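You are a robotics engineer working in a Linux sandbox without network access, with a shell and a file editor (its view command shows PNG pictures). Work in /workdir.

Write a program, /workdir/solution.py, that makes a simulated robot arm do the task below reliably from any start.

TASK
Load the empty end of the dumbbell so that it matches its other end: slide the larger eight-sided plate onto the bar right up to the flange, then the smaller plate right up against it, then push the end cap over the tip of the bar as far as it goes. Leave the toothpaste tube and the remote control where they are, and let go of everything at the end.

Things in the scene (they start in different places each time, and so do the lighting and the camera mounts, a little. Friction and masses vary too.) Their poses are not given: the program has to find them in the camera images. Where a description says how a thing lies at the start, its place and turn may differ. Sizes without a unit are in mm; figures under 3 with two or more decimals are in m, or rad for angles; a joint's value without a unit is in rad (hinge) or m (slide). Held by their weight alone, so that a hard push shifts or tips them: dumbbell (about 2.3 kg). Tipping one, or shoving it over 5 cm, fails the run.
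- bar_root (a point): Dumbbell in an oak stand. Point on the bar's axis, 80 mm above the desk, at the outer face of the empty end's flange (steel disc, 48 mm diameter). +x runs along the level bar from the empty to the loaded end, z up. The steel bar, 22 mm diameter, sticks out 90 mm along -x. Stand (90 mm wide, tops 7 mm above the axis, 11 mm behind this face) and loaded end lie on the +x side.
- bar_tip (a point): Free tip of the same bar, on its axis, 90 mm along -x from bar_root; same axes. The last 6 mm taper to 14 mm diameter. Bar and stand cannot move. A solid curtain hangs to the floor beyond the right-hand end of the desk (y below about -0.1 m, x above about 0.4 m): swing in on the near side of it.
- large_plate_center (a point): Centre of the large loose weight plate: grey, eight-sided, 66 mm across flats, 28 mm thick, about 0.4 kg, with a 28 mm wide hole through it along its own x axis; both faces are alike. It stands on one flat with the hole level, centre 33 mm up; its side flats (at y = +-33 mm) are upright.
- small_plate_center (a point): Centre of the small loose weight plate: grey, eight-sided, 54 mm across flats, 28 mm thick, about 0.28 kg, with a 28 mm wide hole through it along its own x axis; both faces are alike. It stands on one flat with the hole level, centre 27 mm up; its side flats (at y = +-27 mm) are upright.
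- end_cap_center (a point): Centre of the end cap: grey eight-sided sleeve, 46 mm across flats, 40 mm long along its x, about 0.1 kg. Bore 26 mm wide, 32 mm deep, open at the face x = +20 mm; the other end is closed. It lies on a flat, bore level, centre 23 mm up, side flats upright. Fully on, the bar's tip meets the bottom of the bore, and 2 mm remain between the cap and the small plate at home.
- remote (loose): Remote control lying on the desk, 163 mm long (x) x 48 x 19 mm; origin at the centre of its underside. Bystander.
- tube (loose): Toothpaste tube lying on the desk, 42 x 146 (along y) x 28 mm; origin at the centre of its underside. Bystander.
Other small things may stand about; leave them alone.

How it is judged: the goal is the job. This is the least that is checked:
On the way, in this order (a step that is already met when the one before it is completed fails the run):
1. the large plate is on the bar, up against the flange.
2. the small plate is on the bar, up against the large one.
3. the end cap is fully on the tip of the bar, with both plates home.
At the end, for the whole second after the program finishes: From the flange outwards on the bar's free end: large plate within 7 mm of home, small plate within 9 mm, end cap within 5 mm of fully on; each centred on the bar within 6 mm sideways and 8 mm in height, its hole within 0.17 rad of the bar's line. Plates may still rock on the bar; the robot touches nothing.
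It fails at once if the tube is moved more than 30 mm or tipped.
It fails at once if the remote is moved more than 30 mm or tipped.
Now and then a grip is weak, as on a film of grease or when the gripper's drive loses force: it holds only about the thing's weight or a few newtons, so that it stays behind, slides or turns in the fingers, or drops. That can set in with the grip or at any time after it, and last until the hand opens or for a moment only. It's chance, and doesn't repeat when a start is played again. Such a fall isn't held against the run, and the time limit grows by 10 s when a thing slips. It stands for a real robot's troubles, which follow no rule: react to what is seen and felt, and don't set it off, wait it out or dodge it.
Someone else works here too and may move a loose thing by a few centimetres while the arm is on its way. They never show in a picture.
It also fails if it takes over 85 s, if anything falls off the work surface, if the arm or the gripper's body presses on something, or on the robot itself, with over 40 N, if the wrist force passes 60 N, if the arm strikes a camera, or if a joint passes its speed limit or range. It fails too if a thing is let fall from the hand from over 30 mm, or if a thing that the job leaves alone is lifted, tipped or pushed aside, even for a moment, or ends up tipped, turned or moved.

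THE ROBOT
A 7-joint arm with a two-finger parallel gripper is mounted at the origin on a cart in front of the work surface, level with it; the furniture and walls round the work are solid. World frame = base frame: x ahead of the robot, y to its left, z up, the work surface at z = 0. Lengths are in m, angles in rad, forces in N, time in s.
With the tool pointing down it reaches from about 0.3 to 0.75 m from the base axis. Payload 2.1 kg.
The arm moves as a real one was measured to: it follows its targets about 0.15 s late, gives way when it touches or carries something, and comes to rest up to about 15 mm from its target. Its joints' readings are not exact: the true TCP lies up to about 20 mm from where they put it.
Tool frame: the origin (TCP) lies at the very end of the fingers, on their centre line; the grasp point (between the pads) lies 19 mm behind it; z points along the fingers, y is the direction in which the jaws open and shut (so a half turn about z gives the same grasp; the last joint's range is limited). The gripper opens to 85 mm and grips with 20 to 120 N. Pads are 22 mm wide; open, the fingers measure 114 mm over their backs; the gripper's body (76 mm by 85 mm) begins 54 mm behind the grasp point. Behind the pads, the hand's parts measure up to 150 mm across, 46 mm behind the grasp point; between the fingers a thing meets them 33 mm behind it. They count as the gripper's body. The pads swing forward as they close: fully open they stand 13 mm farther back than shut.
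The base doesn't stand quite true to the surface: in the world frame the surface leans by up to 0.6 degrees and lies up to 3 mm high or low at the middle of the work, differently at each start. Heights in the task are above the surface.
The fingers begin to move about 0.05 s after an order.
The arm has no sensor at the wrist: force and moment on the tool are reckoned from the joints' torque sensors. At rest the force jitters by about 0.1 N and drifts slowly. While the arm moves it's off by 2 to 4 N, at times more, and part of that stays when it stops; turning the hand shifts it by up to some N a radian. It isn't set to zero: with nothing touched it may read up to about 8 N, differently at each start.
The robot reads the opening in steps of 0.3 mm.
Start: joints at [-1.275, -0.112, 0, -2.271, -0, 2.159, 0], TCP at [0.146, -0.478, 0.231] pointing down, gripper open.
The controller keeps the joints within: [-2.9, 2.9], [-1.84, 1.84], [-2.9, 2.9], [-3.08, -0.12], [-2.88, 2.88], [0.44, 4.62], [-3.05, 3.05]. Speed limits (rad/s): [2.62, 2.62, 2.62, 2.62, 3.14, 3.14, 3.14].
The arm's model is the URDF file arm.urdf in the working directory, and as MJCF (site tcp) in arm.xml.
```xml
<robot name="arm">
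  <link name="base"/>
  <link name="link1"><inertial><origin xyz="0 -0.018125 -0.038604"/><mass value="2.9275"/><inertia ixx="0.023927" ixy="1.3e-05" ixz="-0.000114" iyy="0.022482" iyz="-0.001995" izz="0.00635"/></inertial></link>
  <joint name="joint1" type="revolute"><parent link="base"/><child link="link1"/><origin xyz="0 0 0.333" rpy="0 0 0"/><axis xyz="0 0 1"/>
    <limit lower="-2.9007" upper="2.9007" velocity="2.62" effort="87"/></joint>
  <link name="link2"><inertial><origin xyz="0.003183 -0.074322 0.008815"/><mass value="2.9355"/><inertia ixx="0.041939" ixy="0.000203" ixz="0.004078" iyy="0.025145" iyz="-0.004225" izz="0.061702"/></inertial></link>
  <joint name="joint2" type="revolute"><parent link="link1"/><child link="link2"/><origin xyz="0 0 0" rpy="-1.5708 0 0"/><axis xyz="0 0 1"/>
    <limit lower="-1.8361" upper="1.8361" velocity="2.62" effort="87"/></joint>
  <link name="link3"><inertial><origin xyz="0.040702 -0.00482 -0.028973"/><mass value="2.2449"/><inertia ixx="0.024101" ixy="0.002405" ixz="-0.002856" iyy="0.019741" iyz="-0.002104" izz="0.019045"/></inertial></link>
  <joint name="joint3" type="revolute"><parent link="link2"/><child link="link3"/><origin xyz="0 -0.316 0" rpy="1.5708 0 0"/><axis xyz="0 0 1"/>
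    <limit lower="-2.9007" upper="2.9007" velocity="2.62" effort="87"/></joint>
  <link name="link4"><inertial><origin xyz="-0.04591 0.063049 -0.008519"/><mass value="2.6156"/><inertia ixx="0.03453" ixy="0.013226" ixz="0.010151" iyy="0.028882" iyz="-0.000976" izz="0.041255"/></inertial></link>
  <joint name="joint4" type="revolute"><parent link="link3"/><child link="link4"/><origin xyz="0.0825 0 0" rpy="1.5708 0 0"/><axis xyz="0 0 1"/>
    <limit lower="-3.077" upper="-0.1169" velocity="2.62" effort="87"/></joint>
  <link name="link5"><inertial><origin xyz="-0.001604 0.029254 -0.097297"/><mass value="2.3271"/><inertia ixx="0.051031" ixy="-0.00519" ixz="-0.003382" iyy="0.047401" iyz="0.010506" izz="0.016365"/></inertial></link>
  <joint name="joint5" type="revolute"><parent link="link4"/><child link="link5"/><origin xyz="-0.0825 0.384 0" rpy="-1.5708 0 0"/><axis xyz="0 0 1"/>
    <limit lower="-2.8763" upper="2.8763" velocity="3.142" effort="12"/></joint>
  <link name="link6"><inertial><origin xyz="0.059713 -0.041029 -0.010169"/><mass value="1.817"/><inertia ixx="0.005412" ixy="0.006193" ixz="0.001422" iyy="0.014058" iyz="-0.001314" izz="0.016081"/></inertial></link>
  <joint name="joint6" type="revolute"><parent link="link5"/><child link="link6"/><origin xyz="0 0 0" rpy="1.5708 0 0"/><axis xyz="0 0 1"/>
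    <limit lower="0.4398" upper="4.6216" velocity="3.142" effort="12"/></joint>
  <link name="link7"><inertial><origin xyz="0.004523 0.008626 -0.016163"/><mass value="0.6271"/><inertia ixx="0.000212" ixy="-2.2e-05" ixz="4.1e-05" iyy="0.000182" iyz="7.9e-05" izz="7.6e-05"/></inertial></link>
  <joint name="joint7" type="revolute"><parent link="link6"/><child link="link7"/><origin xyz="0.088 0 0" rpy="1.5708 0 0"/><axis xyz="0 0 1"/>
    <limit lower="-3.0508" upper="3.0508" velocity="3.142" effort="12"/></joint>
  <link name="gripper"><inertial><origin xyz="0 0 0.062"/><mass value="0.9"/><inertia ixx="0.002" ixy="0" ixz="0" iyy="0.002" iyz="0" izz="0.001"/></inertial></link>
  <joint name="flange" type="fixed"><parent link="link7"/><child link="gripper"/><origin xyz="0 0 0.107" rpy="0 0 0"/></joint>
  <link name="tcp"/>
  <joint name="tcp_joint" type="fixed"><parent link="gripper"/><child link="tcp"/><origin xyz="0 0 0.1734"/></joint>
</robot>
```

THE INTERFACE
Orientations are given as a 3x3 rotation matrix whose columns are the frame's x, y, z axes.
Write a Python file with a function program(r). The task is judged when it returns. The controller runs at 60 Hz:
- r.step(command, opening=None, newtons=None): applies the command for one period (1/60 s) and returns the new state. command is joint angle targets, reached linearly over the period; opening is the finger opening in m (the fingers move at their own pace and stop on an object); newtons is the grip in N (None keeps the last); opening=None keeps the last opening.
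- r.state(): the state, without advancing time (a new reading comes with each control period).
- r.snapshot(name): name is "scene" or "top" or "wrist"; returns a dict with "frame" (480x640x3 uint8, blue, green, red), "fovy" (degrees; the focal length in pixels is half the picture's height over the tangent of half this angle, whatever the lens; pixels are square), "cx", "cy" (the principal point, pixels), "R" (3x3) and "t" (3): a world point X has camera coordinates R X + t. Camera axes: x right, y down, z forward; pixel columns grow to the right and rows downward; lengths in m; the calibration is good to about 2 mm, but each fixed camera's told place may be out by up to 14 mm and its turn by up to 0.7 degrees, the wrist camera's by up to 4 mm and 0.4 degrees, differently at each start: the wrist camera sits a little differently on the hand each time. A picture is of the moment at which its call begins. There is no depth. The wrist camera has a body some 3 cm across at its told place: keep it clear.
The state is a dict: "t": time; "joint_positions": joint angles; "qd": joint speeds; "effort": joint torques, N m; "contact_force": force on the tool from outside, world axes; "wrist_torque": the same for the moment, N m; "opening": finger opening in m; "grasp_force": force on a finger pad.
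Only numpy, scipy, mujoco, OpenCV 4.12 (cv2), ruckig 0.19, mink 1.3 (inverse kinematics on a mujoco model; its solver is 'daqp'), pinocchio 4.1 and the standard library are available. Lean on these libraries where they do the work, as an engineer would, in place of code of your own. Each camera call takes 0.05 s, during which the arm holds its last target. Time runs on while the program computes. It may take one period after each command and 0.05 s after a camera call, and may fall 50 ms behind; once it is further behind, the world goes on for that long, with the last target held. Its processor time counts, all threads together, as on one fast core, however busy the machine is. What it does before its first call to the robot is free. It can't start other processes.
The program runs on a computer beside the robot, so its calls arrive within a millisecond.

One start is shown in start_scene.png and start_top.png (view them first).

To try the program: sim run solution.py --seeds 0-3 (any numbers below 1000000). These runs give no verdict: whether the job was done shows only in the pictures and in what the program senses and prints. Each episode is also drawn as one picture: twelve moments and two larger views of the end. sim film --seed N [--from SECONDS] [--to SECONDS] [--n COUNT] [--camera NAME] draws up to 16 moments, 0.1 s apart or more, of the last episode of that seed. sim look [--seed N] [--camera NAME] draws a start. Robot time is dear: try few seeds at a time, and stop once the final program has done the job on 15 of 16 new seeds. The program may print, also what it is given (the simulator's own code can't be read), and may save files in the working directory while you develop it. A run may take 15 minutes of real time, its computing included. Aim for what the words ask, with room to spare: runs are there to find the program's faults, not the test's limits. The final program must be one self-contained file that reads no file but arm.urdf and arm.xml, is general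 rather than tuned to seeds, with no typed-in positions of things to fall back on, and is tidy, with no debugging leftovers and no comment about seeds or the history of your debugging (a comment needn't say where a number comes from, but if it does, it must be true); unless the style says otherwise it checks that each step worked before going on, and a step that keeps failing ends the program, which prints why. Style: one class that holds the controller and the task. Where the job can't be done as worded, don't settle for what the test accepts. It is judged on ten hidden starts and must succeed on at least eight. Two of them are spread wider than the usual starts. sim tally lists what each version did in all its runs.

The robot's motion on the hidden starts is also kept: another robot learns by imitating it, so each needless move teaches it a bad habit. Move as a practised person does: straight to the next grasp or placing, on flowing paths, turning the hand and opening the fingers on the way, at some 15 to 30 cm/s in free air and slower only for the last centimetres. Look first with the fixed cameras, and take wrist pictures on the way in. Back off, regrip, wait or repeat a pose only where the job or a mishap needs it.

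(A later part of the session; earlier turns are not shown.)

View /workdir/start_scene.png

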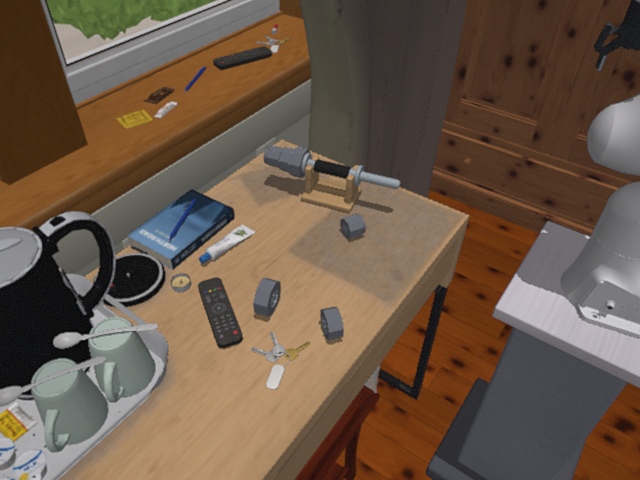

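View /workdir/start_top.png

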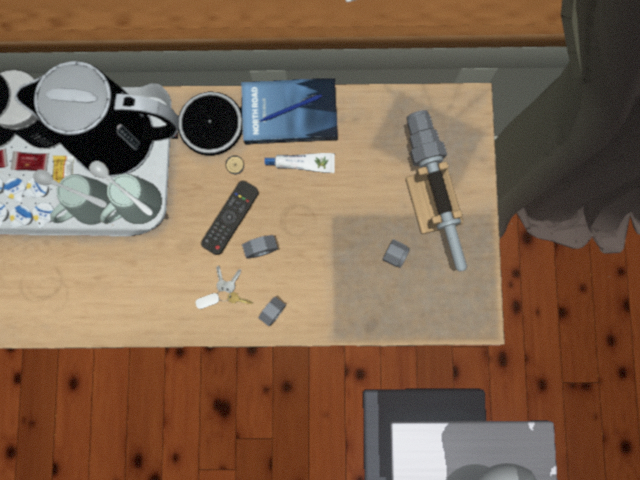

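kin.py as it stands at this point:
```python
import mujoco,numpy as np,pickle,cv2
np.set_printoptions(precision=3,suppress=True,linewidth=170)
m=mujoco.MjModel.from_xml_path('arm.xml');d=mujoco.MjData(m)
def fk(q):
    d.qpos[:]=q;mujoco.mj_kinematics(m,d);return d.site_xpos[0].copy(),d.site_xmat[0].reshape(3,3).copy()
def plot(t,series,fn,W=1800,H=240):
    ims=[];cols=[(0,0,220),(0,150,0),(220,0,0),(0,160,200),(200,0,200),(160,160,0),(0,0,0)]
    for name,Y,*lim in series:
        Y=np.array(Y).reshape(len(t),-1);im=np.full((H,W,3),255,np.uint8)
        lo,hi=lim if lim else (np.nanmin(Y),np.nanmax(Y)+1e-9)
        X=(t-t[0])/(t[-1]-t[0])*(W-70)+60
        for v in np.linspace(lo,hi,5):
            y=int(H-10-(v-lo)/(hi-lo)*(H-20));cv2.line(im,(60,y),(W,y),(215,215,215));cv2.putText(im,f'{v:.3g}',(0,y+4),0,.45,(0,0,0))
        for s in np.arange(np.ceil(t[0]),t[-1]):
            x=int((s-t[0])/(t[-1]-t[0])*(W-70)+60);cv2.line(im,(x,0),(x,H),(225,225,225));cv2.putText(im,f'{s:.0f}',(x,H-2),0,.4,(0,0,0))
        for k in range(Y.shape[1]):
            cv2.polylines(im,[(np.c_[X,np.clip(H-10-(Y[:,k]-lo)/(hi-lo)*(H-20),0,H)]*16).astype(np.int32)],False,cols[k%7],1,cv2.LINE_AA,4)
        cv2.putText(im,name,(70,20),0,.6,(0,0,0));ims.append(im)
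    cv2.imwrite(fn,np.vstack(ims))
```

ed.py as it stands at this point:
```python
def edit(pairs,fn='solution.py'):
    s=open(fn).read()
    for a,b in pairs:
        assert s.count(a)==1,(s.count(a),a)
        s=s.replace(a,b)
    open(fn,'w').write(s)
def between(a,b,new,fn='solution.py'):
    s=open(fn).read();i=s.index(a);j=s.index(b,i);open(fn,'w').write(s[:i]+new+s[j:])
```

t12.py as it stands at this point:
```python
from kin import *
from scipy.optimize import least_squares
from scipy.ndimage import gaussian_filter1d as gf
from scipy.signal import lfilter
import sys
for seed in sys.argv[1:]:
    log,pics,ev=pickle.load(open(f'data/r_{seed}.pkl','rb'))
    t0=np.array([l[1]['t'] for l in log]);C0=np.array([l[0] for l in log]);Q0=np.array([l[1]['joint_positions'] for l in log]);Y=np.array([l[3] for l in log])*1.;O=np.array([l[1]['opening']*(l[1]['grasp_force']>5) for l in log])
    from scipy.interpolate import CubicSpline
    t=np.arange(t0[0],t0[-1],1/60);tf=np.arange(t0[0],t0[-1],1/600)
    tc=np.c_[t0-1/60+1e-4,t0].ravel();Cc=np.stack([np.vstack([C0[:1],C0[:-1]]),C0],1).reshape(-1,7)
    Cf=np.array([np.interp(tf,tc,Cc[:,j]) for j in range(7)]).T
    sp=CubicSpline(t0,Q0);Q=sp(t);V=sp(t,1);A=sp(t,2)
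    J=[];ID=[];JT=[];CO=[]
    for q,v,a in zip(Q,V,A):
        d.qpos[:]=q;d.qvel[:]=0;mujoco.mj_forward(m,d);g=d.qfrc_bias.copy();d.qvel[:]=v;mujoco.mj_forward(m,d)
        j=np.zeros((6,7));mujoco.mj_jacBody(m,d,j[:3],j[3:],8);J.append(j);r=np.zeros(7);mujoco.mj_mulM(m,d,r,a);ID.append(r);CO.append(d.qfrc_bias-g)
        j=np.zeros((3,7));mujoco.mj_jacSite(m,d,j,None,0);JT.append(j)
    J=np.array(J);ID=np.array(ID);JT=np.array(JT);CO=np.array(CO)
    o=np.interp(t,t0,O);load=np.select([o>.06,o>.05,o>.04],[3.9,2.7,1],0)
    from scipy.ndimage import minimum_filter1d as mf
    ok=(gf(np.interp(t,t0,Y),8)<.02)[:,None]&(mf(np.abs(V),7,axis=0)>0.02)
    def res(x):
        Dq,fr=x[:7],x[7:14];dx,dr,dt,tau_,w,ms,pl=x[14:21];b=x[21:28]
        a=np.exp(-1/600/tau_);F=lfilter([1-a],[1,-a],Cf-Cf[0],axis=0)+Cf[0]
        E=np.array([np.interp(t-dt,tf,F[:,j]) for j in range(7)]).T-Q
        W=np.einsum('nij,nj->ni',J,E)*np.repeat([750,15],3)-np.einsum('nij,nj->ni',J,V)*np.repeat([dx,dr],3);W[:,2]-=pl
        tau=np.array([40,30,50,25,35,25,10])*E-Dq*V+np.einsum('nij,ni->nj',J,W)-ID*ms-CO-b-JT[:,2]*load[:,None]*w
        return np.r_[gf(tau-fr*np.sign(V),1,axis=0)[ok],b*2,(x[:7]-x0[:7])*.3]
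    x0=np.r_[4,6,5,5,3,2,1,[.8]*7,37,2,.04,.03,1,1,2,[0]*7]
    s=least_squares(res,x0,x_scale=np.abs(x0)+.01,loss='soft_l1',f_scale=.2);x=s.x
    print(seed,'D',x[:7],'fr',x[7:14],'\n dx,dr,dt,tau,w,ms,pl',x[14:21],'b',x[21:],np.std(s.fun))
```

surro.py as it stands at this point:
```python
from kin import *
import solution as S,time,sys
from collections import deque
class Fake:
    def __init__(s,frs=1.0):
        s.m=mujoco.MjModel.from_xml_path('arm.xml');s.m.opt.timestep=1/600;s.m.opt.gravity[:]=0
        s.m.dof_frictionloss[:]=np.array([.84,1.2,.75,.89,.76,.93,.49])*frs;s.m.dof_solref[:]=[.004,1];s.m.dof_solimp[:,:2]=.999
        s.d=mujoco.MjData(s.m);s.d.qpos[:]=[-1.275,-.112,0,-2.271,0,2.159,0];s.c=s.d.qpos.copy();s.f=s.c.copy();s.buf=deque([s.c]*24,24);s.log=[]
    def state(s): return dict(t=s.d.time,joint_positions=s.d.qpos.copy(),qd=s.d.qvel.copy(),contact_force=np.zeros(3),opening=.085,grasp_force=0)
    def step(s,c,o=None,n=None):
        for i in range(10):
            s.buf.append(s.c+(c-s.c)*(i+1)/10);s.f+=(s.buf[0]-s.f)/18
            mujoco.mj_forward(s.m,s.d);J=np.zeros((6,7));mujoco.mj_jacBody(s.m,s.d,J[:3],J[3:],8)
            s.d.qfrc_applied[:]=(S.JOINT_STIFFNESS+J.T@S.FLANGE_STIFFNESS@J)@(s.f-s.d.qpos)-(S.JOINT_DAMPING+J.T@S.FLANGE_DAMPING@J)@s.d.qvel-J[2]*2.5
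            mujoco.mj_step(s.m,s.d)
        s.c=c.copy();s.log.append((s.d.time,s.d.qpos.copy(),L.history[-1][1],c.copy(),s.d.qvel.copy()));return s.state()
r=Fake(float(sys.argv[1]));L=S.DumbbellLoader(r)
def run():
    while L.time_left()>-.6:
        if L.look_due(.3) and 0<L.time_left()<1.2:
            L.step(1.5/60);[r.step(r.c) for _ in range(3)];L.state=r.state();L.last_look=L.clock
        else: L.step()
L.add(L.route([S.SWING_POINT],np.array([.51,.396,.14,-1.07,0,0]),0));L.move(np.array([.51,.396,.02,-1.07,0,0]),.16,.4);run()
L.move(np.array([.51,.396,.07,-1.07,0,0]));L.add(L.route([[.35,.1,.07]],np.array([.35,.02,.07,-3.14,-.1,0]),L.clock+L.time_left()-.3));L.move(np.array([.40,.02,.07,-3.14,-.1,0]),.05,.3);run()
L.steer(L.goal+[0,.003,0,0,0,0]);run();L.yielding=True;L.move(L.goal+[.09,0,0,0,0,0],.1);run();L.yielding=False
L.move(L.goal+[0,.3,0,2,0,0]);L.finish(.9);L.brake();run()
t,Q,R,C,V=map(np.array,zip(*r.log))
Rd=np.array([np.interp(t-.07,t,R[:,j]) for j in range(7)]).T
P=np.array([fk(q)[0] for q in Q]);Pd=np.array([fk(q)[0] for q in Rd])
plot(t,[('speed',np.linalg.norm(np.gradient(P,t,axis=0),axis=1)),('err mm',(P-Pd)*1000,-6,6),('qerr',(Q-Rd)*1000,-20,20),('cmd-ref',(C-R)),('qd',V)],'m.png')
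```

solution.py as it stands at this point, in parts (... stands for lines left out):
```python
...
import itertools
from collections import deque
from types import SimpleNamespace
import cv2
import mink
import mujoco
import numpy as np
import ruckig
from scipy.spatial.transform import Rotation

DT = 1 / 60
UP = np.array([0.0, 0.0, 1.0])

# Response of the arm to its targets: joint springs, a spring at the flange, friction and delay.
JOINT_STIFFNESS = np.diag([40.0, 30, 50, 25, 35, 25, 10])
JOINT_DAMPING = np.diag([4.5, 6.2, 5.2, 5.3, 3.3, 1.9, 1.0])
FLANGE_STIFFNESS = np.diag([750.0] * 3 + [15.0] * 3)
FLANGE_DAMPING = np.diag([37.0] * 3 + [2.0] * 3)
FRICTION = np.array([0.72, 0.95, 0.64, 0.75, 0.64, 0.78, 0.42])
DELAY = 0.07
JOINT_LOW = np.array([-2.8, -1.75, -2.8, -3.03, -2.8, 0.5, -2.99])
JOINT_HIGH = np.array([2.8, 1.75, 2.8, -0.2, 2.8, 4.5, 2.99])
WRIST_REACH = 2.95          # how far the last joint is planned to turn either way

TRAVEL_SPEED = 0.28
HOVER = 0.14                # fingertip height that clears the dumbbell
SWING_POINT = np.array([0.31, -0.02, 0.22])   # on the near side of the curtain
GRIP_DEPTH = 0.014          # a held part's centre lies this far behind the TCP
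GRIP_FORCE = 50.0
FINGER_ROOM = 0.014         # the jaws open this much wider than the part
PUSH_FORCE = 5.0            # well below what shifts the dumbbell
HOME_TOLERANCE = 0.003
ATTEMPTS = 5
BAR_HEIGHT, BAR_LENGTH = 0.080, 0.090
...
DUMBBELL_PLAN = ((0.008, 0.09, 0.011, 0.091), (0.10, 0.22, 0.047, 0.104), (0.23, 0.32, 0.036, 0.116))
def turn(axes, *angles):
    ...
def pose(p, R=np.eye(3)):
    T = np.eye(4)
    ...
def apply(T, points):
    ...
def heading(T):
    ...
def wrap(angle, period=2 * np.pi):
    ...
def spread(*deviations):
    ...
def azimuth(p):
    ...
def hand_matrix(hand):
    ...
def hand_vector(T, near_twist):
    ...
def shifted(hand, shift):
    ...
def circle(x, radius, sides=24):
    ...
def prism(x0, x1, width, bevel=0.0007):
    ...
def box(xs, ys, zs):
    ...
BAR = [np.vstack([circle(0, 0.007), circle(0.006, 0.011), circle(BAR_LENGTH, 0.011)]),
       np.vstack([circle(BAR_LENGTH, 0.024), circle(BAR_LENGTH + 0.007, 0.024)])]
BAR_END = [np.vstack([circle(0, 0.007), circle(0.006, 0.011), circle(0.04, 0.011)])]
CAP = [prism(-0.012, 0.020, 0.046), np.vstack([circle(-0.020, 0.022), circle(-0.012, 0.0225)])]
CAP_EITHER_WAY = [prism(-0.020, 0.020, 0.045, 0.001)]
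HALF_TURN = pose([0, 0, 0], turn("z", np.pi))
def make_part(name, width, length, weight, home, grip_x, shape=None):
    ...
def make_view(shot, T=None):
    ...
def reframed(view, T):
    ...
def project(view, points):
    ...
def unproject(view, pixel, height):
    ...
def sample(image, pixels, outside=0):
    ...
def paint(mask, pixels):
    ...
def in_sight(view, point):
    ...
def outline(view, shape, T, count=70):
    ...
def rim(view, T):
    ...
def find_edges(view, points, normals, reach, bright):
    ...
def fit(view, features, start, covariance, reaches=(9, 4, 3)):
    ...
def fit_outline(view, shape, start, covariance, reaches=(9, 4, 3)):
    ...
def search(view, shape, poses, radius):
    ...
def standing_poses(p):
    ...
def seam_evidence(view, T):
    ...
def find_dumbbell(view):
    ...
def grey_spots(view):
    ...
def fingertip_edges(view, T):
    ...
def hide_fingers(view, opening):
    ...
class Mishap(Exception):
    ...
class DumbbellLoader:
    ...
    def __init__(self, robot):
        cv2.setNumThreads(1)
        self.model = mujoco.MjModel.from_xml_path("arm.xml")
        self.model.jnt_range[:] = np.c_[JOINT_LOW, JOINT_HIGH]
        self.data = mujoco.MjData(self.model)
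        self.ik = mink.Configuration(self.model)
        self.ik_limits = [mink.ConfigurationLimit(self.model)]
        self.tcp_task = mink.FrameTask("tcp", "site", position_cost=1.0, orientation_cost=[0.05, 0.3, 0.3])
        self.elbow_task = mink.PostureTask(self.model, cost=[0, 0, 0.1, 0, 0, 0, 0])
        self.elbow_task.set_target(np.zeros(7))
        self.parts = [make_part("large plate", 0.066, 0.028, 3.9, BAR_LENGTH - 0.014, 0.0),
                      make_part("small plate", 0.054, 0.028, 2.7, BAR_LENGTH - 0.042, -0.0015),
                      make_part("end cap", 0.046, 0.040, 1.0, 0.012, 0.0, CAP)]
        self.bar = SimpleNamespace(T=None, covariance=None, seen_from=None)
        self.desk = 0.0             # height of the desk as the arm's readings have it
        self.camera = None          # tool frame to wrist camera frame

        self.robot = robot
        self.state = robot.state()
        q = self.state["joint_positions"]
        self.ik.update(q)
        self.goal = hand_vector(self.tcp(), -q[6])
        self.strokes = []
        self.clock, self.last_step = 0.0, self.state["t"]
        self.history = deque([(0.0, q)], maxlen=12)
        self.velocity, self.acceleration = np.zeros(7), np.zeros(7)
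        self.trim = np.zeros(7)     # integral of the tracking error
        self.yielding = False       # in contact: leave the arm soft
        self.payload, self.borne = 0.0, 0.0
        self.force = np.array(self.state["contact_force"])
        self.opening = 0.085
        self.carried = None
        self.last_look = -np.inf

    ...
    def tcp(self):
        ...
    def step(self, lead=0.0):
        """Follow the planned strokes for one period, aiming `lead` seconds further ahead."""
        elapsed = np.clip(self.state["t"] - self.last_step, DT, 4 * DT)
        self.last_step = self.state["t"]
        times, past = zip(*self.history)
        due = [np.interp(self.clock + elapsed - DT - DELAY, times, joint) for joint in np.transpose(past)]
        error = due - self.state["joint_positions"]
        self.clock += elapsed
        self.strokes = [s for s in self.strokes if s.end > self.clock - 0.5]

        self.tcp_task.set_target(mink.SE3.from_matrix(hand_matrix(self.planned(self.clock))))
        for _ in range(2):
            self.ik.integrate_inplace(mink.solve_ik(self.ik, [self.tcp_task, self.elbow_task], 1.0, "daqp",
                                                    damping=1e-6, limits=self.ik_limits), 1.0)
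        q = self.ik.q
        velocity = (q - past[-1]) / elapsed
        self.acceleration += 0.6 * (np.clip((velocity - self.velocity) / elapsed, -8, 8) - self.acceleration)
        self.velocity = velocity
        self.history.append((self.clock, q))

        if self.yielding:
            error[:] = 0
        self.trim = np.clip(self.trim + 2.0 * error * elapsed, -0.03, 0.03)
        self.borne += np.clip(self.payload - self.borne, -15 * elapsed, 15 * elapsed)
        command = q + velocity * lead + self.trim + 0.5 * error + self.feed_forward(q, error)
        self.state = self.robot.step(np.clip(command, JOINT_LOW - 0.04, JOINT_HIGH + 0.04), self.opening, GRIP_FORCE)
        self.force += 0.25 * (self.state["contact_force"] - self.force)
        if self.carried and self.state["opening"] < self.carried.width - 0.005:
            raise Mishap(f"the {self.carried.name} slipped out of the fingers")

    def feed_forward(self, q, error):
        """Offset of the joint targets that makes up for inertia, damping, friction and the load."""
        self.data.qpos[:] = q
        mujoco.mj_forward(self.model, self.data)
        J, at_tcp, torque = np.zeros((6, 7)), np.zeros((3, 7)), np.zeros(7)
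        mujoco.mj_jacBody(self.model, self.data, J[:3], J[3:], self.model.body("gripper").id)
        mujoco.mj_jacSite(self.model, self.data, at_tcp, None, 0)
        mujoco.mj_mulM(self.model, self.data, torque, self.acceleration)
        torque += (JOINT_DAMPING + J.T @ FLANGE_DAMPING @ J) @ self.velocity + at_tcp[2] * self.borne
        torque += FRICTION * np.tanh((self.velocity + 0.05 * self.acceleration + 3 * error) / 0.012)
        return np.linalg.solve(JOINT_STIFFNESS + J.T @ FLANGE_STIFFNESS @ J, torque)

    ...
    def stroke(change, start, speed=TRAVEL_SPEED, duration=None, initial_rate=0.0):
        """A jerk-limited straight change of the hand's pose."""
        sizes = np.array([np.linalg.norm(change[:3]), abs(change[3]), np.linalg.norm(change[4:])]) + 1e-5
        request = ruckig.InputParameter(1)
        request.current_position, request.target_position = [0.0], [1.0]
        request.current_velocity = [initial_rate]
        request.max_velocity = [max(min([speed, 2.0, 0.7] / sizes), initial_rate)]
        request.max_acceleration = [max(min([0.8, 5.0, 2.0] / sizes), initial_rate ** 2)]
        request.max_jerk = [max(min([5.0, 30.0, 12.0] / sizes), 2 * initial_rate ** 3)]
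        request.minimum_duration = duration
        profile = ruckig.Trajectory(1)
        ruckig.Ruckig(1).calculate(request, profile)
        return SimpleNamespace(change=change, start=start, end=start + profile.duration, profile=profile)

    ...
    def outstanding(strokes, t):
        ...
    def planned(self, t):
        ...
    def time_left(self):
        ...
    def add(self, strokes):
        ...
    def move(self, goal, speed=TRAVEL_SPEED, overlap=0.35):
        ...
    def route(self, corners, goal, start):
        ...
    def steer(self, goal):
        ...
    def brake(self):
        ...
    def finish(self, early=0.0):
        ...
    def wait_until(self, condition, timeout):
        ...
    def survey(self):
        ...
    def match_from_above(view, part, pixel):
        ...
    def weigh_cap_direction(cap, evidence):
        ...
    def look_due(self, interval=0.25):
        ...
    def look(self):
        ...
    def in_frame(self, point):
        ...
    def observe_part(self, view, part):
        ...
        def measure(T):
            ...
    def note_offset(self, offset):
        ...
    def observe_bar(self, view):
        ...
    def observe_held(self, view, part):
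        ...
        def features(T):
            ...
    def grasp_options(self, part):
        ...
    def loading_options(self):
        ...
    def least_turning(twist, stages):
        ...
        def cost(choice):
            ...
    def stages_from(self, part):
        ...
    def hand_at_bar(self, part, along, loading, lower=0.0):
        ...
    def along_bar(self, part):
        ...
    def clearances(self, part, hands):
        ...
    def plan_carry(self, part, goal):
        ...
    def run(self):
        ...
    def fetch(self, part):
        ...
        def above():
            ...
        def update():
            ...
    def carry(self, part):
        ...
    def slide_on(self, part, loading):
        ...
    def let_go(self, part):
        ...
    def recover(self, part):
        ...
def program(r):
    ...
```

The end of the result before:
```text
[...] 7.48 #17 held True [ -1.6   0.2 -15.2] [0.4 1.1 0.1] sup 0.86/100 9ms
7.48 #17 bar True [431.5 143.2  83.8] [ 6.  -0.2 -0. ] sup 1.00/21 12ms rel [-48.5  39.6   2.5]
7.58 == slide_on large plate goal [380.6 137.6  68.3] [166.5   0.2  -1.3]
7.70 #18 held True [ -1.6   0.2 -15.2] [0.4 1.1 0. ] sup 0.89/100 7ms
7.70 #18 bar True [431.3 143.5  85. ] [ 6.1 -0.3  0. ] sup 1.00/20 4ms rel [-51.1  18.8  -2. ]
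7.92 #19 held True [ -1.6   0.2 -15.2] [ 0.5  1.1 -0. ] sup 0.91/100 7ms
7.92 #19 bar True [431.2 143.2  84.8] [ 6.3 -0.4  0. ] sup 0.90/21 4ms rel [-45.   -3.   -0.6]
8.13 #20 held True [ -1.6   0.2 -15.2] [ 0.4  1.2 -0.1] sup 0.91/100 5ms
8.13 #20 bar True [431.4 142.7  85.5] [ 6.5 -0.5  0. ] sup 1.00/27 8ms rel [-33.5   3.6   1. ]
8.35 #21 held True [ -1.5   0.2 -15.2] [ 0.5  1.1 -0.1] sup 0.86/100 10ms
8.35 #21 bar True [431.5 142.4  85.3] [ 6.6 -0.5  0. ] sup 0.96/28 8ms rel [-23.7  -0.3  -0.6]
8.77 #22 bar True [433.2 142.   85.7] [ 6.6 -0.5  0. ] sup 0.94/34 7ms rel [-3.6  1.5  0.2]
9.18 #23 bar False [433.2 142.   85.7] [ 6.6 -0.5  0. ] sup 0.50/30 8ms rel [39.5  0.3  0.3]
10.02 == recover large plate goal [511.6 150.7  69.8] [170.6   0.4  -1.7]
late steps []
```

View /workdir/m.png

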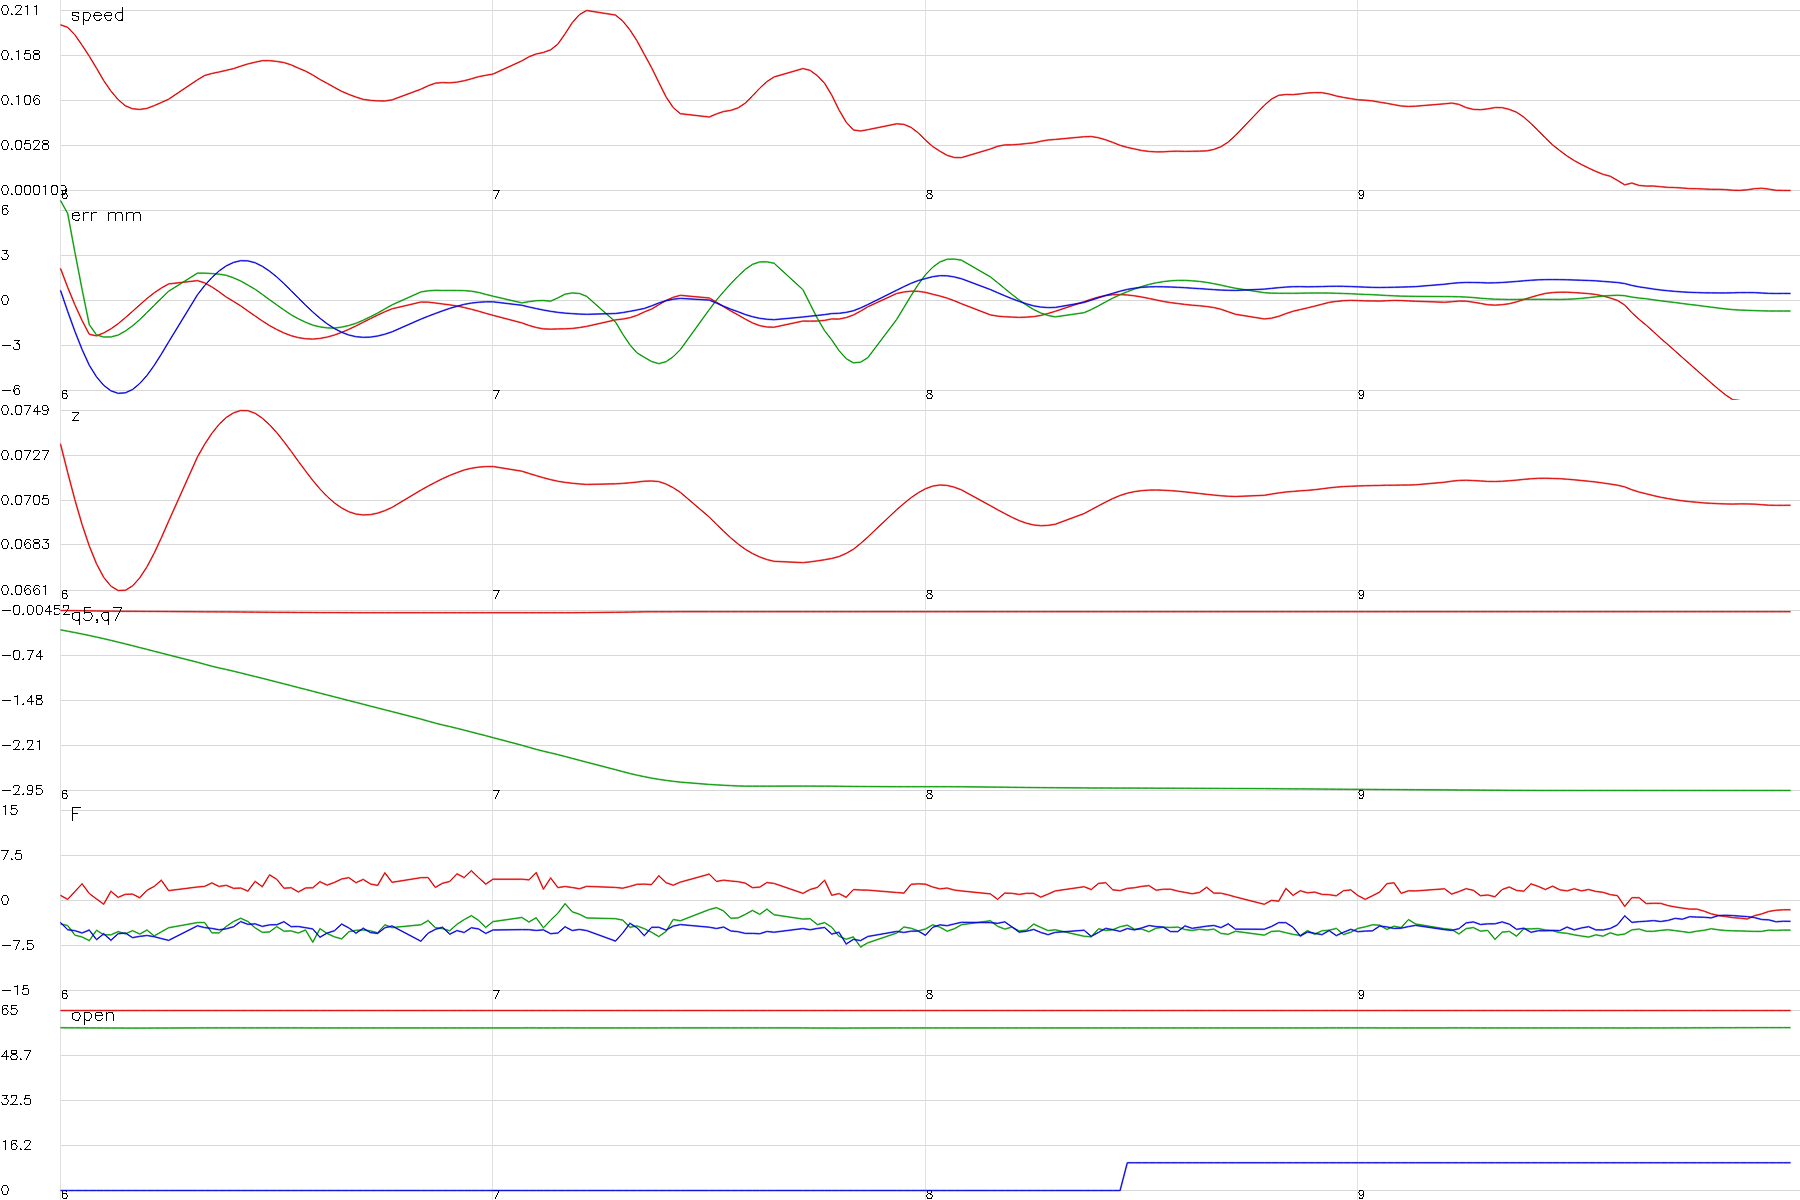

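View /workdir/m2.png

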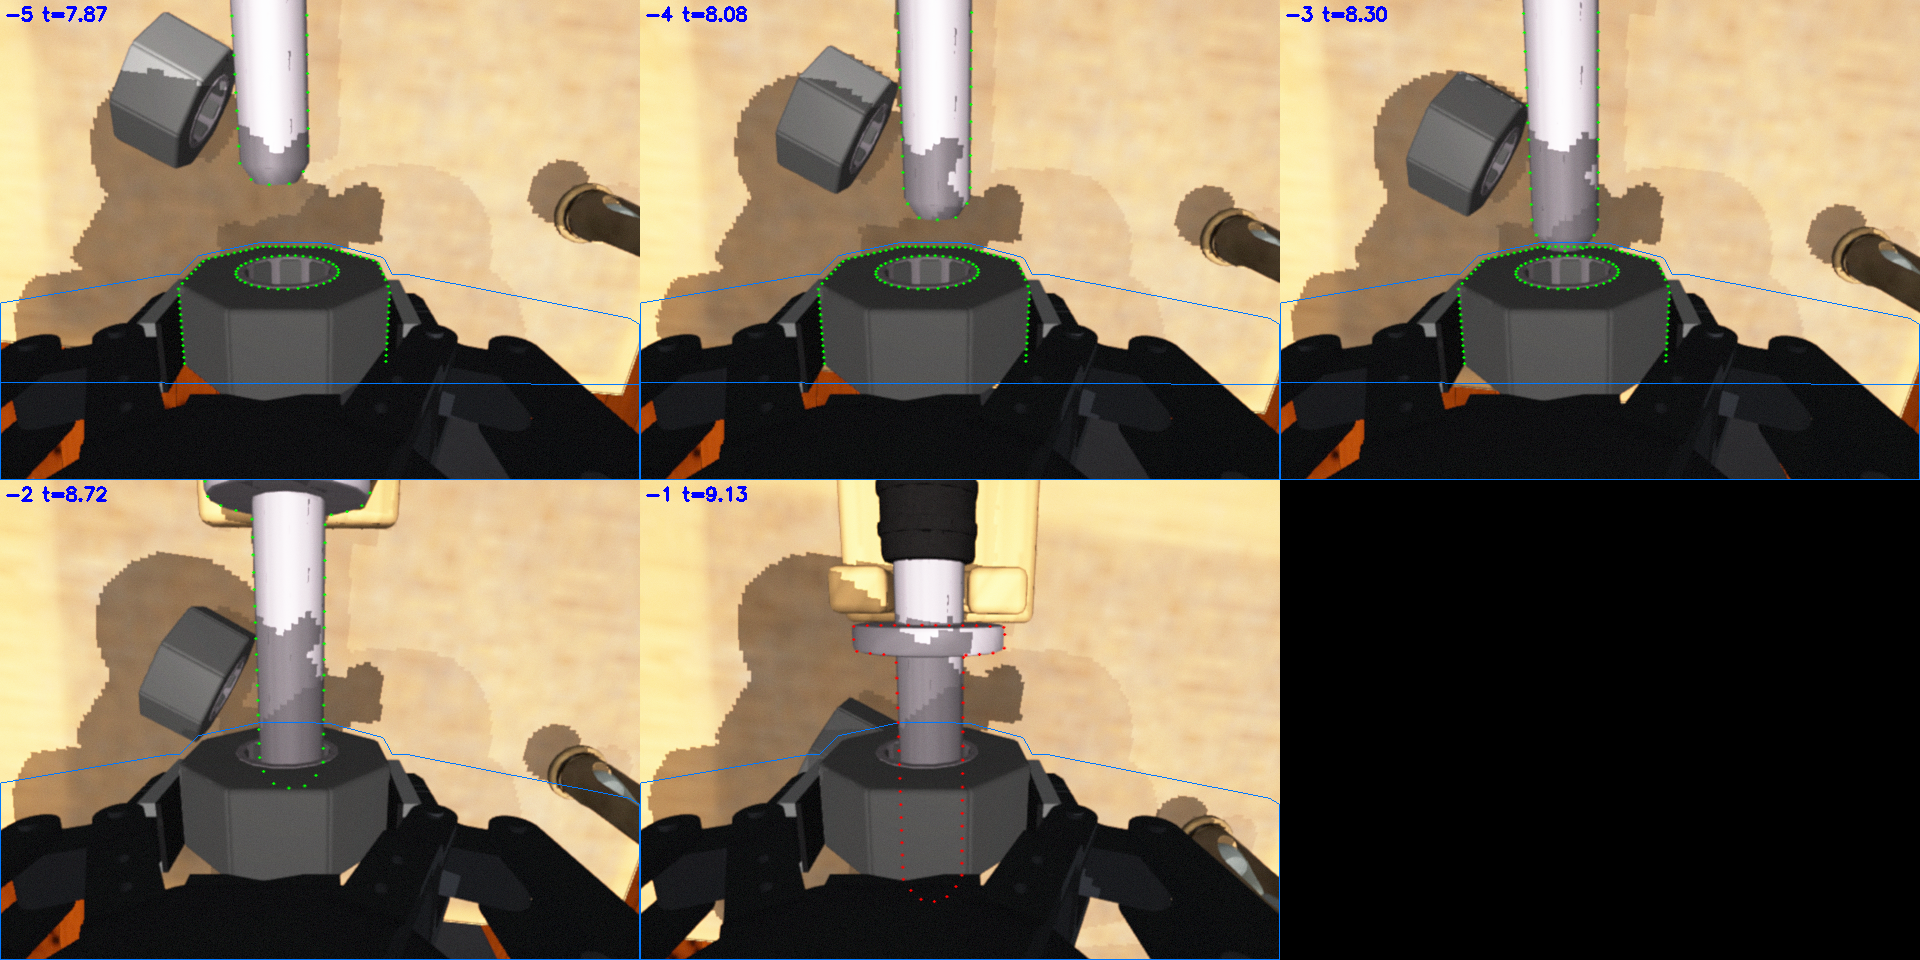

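```bash
cd /workdir; cat > t13.py <<'E'
from kin import *
from solution import *
import re
# flange geometry from pictures that show both tip and flange
for seed in range(7):
    log,pics,ev=pickle.load(open(f'data/r_{seed}.pkl','rb'))
    T=None
    for e in ev:
        mm=re.match(r'\S+ #(\d+) bar True \[(.*?)\] \[(.*?)\]',e)
        if mm: T=pose(np.array(mm[2].split(),float)/1000,turn('z',float(mm[3].split()[0])/57.3));i=int(mm[1])
        if 'carry' in e and T is not None:
            v=make_view(pics[i]['shot']);h=np.unpackbits(pics[i]['marks'][0][2]).reshape(480,640);v.hidden=h
            out=[]
            for x0,x1 in ((.09,.097),(.09,.096),(.09,.095)):
                sh=[np.vstack([circle(0,.007),circle(.006,.011),circle(.12,.011)]),np.vstack([circle(x0,.024),circle(x1,.024)])]
                def f(T,lo=-1,hi=.099):
                    p,n=outline(v,sh,T,200);x=apply(np.linalg.inv(T),p)[:,0];k=(x>lo)&(x<hi);return [(p[k],n[k],False)]
                r=fit(v,f,T,spread(.01,.01,.01,.008,.008,.04));out.append(round(r.support,2))
            print(seed,i,out)
            break
seed=0;log,pics,ev=pickle.load(open(f'data/r_{seed}.pkl','rb'));tiles=[]
for i in (18,19):
    v=make_view(pics[i]['shot']);v.hidden=np.unpackbits(pics[i]['marks'][0][2]).reshape(480,640)
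    for x1,b in ((.097,0),(.096,0),(.096,.0007)):
        sh=[np.vstack([circle(0,.007),circle(.006,.011),circle(.12,.011)]),np.vstack([circle(.09,.024-b),circle(.09+b,.024),circle(x1-b,.024),circle(x1,.024-b)])]
        r=fit(v,f,pose([.4065,.1468,.090],turn('z',.008)),spread(.003,.003,.003,.008,.008,.04));print(i,x1,b,r.T[:3,3]*1000,r.support)
        im=cv2.resize(pics[i]['shot']['frame'][:240,180:390],None,fx=3,fy=3,interpolation=cv2.INTER_CUBIC)
        for p in project(v,f(r.T)[0][0]): cv2.circle(im,tuple(((p-[180,0])*3+1).astype(int)),2,(0,0,255),-1)
        tiles.append(im)
cv2.imwrite('m2.png',np.vstack([np.hstack(tiles[:3]),np.hstack(tiles[3:])]))
E
python t13.py
python - <<'E'
from ed import *
between("        velocity = (q - past[-1])","        self.force +=",'''        velocity = (q - past[-1]) / elapsed
        acceleration = np.clip((velocity - self.velocity) / ((self.clock - times[-2]) / 2), -8, 8)
        self.acceleration += G[0] * (acceleration - self.acceleration)
        self.velocity = velocity
        self.history.append((self.clock, q))

        if self.yielding:
            error[:], speed_error[:] = 0, 0
        self.trim = np.clip(self.trim + G[1] * error * elapsed, -0.03, 0.03)
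        self.borne += np.clip(self.payload - self.borne, -15 * elapsed, 15 * elapsed)
        command = (q + velocity * (lead - DT) + self.trim + G[2] * error + G[3] * speed_error
                   + self.feed_forward(q, velocity + self.acceleration * (elapsed / 2 - DT + lead), error))
        self.state = self.robot.step(np.clip(command, JOINT_LOW - 0.04, JOINT_HIGH + 0.04), self.opening, GRIP_FORCE)
''')
between("        due = [np","        self.clock += elapsed",'''        moments = self.clock + elapsed - DELAY - DT * np.array([1.5, 0.5])
        due = np.array([np.interp(moments, times, joint) for joint in np.transpose(past)])
        error = due.mean(1) - self.state["joint_positions"]
        speed_error = (due[:, 1] - due[:, 0]) / DT - self.state["qd"]
''')
edit([("deque([(0.0, q)], maxlen=12)","deque([(-DT, q), (0.0, q)], maxlen=12)"),("def feed_forward(self, q, error)","def feed_forward(self, q, velocity, error)"),
("@ J) @ self.velocity","@ J) @ velocity"),("(self.velocity + 0.05 * self.acceleration + 3 * error) / 0.012","(velocity + G[4] * self.acceleration + G[5] * error) / G[6]"),
("DELAY = 0.07\n","DELAY = 0.09\nG=[.6,2,.5,0,.05,3,.012]\n"),("[4.5, 6.2, 5.2, 5.3, 3.3, 1.9, 1.0]","[4.6, 6.7, 5.0, 5.1, 2.8, 1.6, 1.0]"),("[37.0] * 3","[35.0] * 3"),
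("[0.72, 0.95, 0.64, 0.75, 0.64, 0.78, 0.42]","[0.71, 1.0, 0.65, 0.86, 0.74, 0.87, 0.44]"),("[5.0, 30.0, 12.0]","[4.0, 30.0, 12.0]")])
s=open('surro.py').read()
s=s[:s.index('r=Fake(')].replace("[.84,1.2,.75,.89,.76,.93,.49]","[.79,1.12,.75,.96,.83,.97,.49]").replace("*24,24","*34,34").replace("/18","/10.7").replace("s.d=mujoco.MjData(s.m);","s.m.body_mass[8]+=.5;s.d=mujoco.MjData(s.m);").replace("L.history[-1][1],c","s.L.planned(s.L.clock+(s.d.time-s.L.last_step-1/60))[:3],c")+'''
def trial(G,frs,show=False):
    S.G[:]=G;r=Fake(frs);L=S.DumbbellLoader(r);r.L=L
    def run():
        while L.time_left()>-.4:
            if L.look_due(.25) and 0<L.time_left()<1.2:
                L.step(1.5/60);[r.step(r.c) for _ in range(3)];L.state=r.state();L.last_look=L.clock
            else: L.step()
    L.add(L.route([S.SWING_POINT],np.array([.51,.396,.14,1,0,0]),0));L.move(np.array([.51,.396,.02,1,0,0]),.16,.4);run()
    L.move(np.array([.51,.396,.07,1,0,0]));L.add(L.route([[.35,.1,.07]],np.array([.35,.02,.07,3.1,.1,0]),L.clock+L.time_left()-.35));L.move(np.array([.40,.02,.07,3.1,.1,0]),.05,.3);run()
    L.steer(L.goal+[0,.003,0,0,0,0]);run();L.yielding=True;L.move(L.goal+[.09,0,0,0,0,0],.1);run();L.yielding=False
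    t,Q,R,C,V=map(np.array,zip(*r.log))
    Pd=np.array([np.interp(t-S.DELAY,t,R[:,j]) for j in range(3)]).T
    P=np.array([fk(q)[0] for q in Q]);e=(P-Pd)*1000
    if show: plot(t,[('speed',np.linalg.norm(np.gradient(P,t,axis=0),axis=1)),('err mm',e,-6,6),('qd',V)],'m.png')
    return np.sqrt((e[t>2]**2).sum(1).mean())
if __name__=='__main__':
    from multiprocessing import Pool
    Gs=[[.6,2,.5,0,.05,3,.012],[.8,2,0,0,0,3,.012],[.8,2,0,.04,0,3,.012],[.8,2,.2,.06,0,3,.012],[.8,1.5,.2,.04,0,2,.012],[.8,2,.2,.04,0,2,.02],[.8,3,.3,.08,0,3,.012],[.8,2,.2,.05,.02,2,.008]]
    with Pool(4) as p: R=p.starmap(trial,[(G,f) for G in Gs for f in (.88,1,1.2)])
    for G,x in zip(Gs,np.reshape(R,(-1,3))): print(G,x)
    trial(Gs[3],1,True)
'''
open('surro.py','w').write(s)
E
OMP_NUM_THREADS=1 python surro.py
```

View /workdir/m2.png

View /workdir/m.png

```text
0 4 [np.float64(0.94), np.float64(0.98), np.float64(1.0)]
1 19 [np.float64(0.93), np.float64(0.73), np.float64(0.67)]
2 20 [np.float64(0.74), np.float64(0.61), np.float64(0.57)]
3 6 [np.float64(0.84), np.float64(0.91), np.float64(0.91)]
4 4 [np.float64(0.94), np.float64(0.93), np.float64(0.93)]
5 8 [np.float64(0.92), np.float64(0.96), np.float64(0.91)]
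6 4 [np.float64(0.93), np.float64(0.93), np.float64(0.93)]
18 0.097 0 [405.777 144.52   90.045] 0.9587628865979382
18 0.096 0 [406.177 144.293  92.089] 0.9375
18 0.096 0.0007 [406.259 144.208  92.426] 0.7938144329896907
19 0.097 0 [405.679 143.314  91.124] 0.6296296296296297
19 0.096 0 [405.613 143.539  91.555] 0.5370370370370371
19 0.096 0.0007 [405.137 143.255  91.43 ] 0.6792452830188679
[0.6, 2, 0.5, 0, 0.05, 3, 0.012] [1.029 1.127 1.498]
[0.8, 2, 0, 0, 0, 3, 0.012] [0.909 1.089 1.787]
[0.8, 2, 0, 0.04, 0, 3, 0.012] [0.844 1.038 1.623]
[0.8, 2, 0.2, 0.06, 0, 3, 0.012] [0.742 0.915 1.384]
[0.8, 1.5, 0.2, 0.04, 0, 2, 0.012] [0.79  0.931 1.427]
[0.8, 2, 0.2, 0.04, 0, 2, 0.02] [0.958 1.125 1.541]
[0.8, 3, 0.3, 0.08, 0, 3, 0.012] [0.721 0.961 1.394]
[0.8, 2, 0.2, 0.05, 0.02, 2, 0.008] [0.73  0.913 1.396]
```

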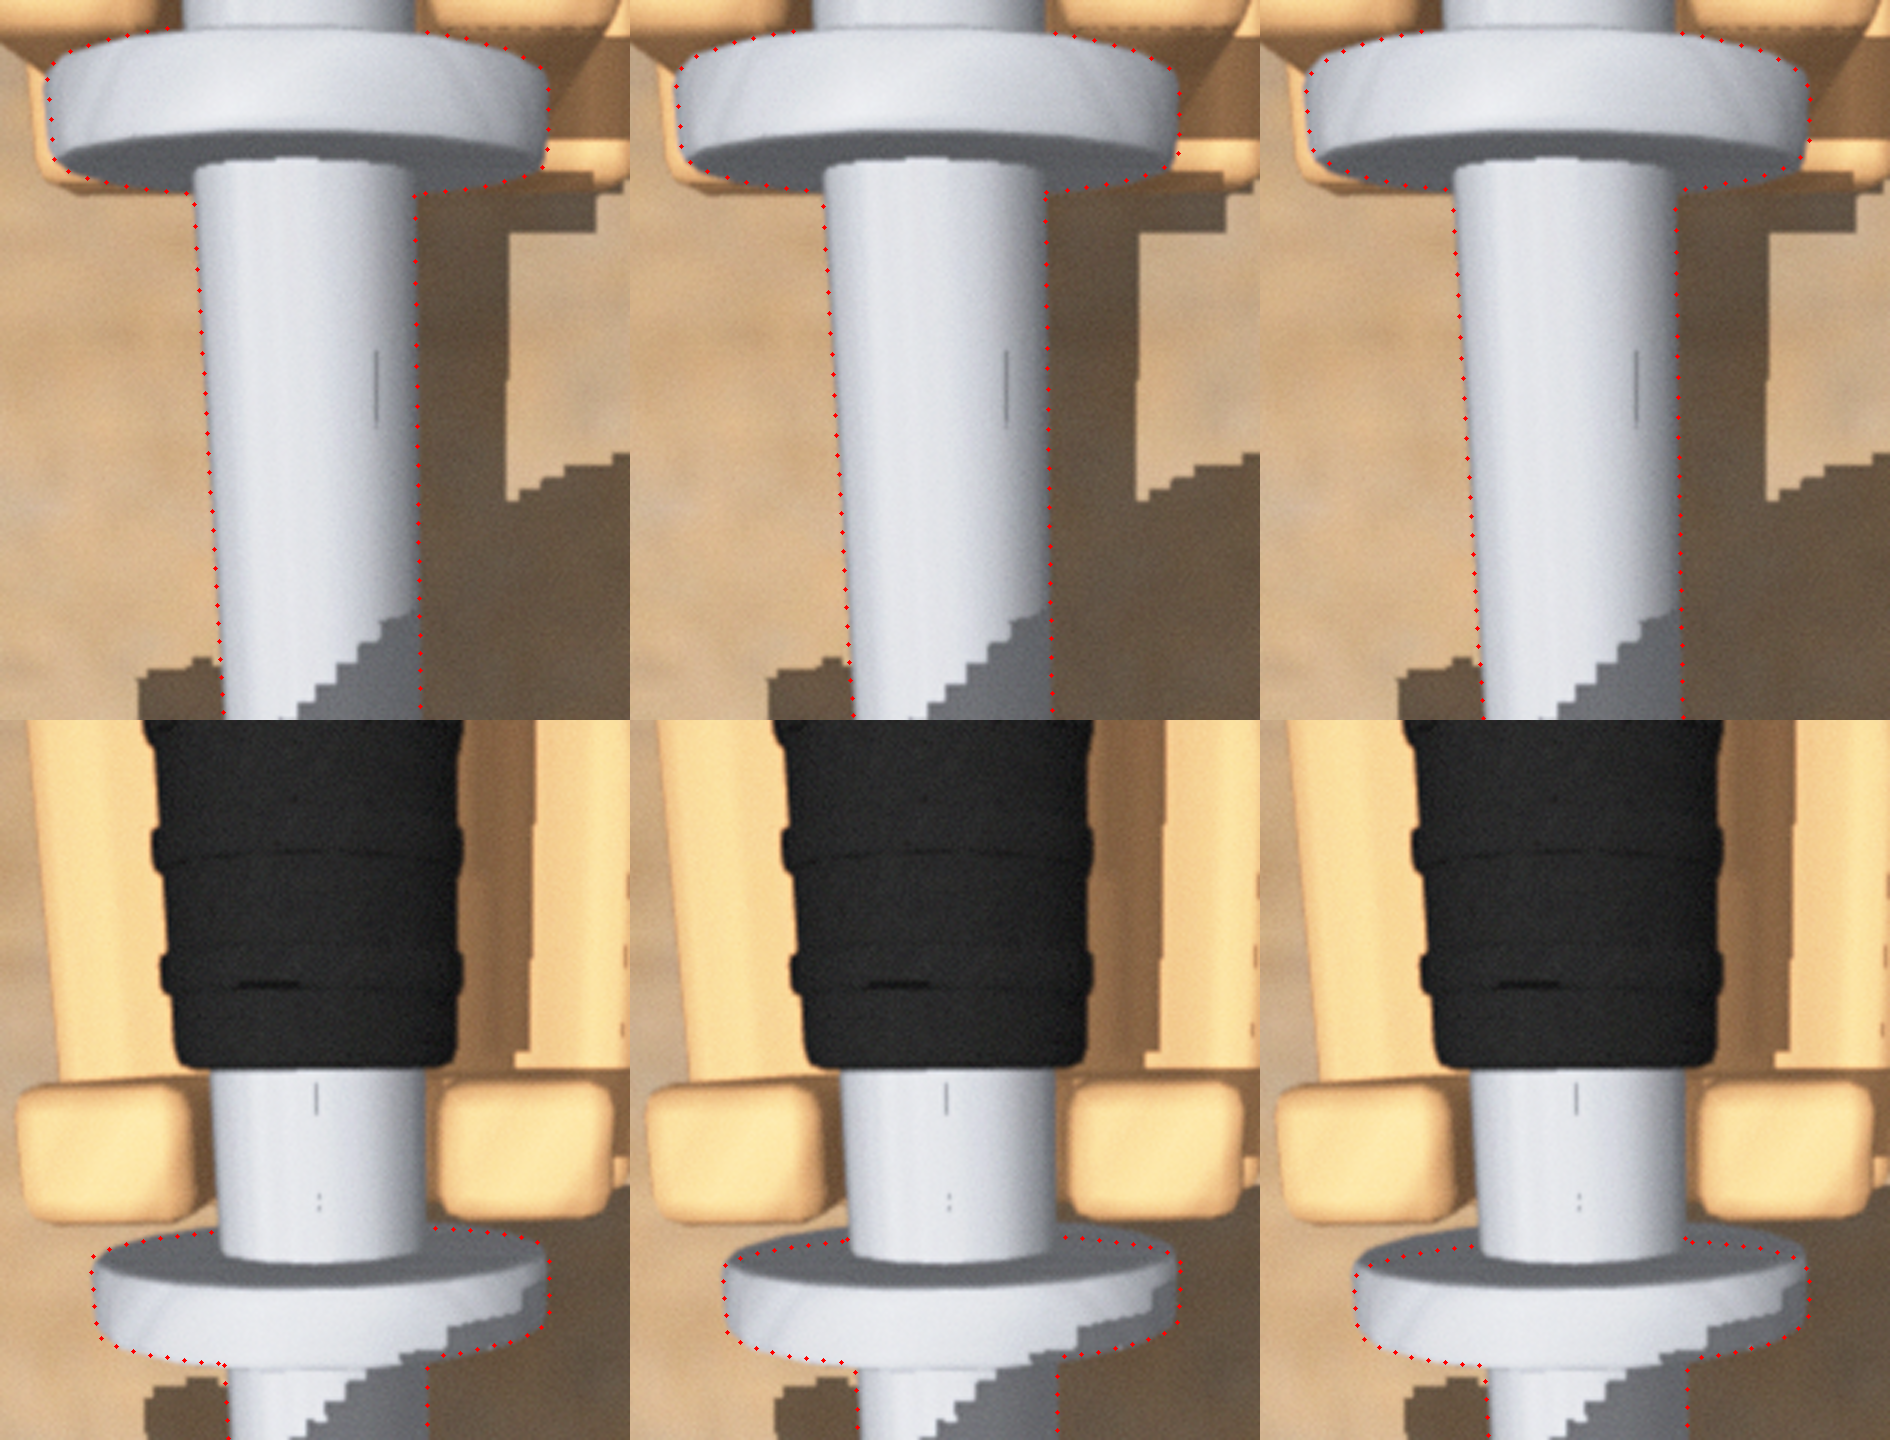

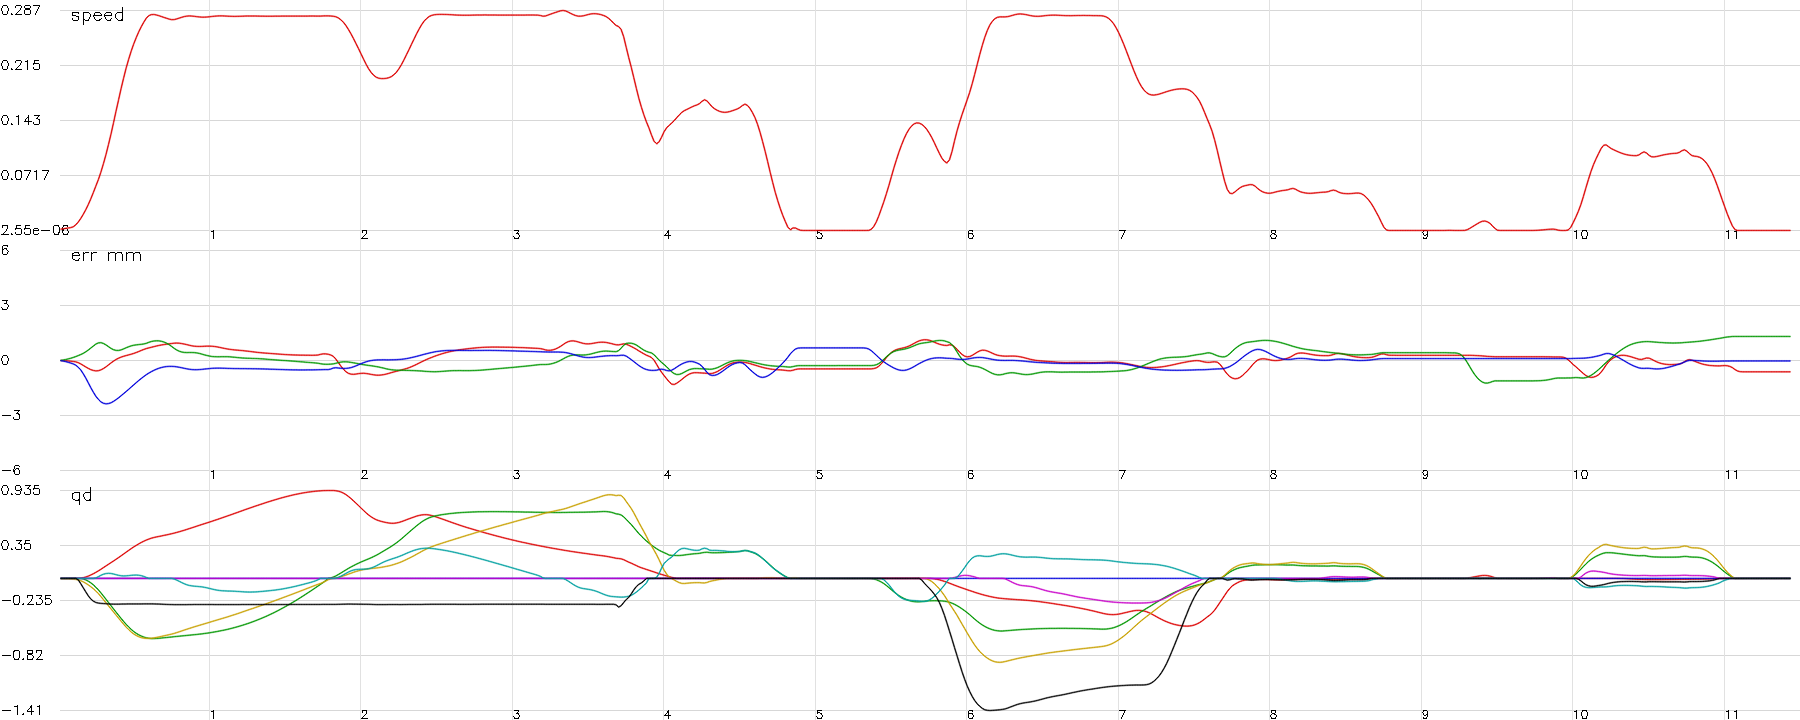

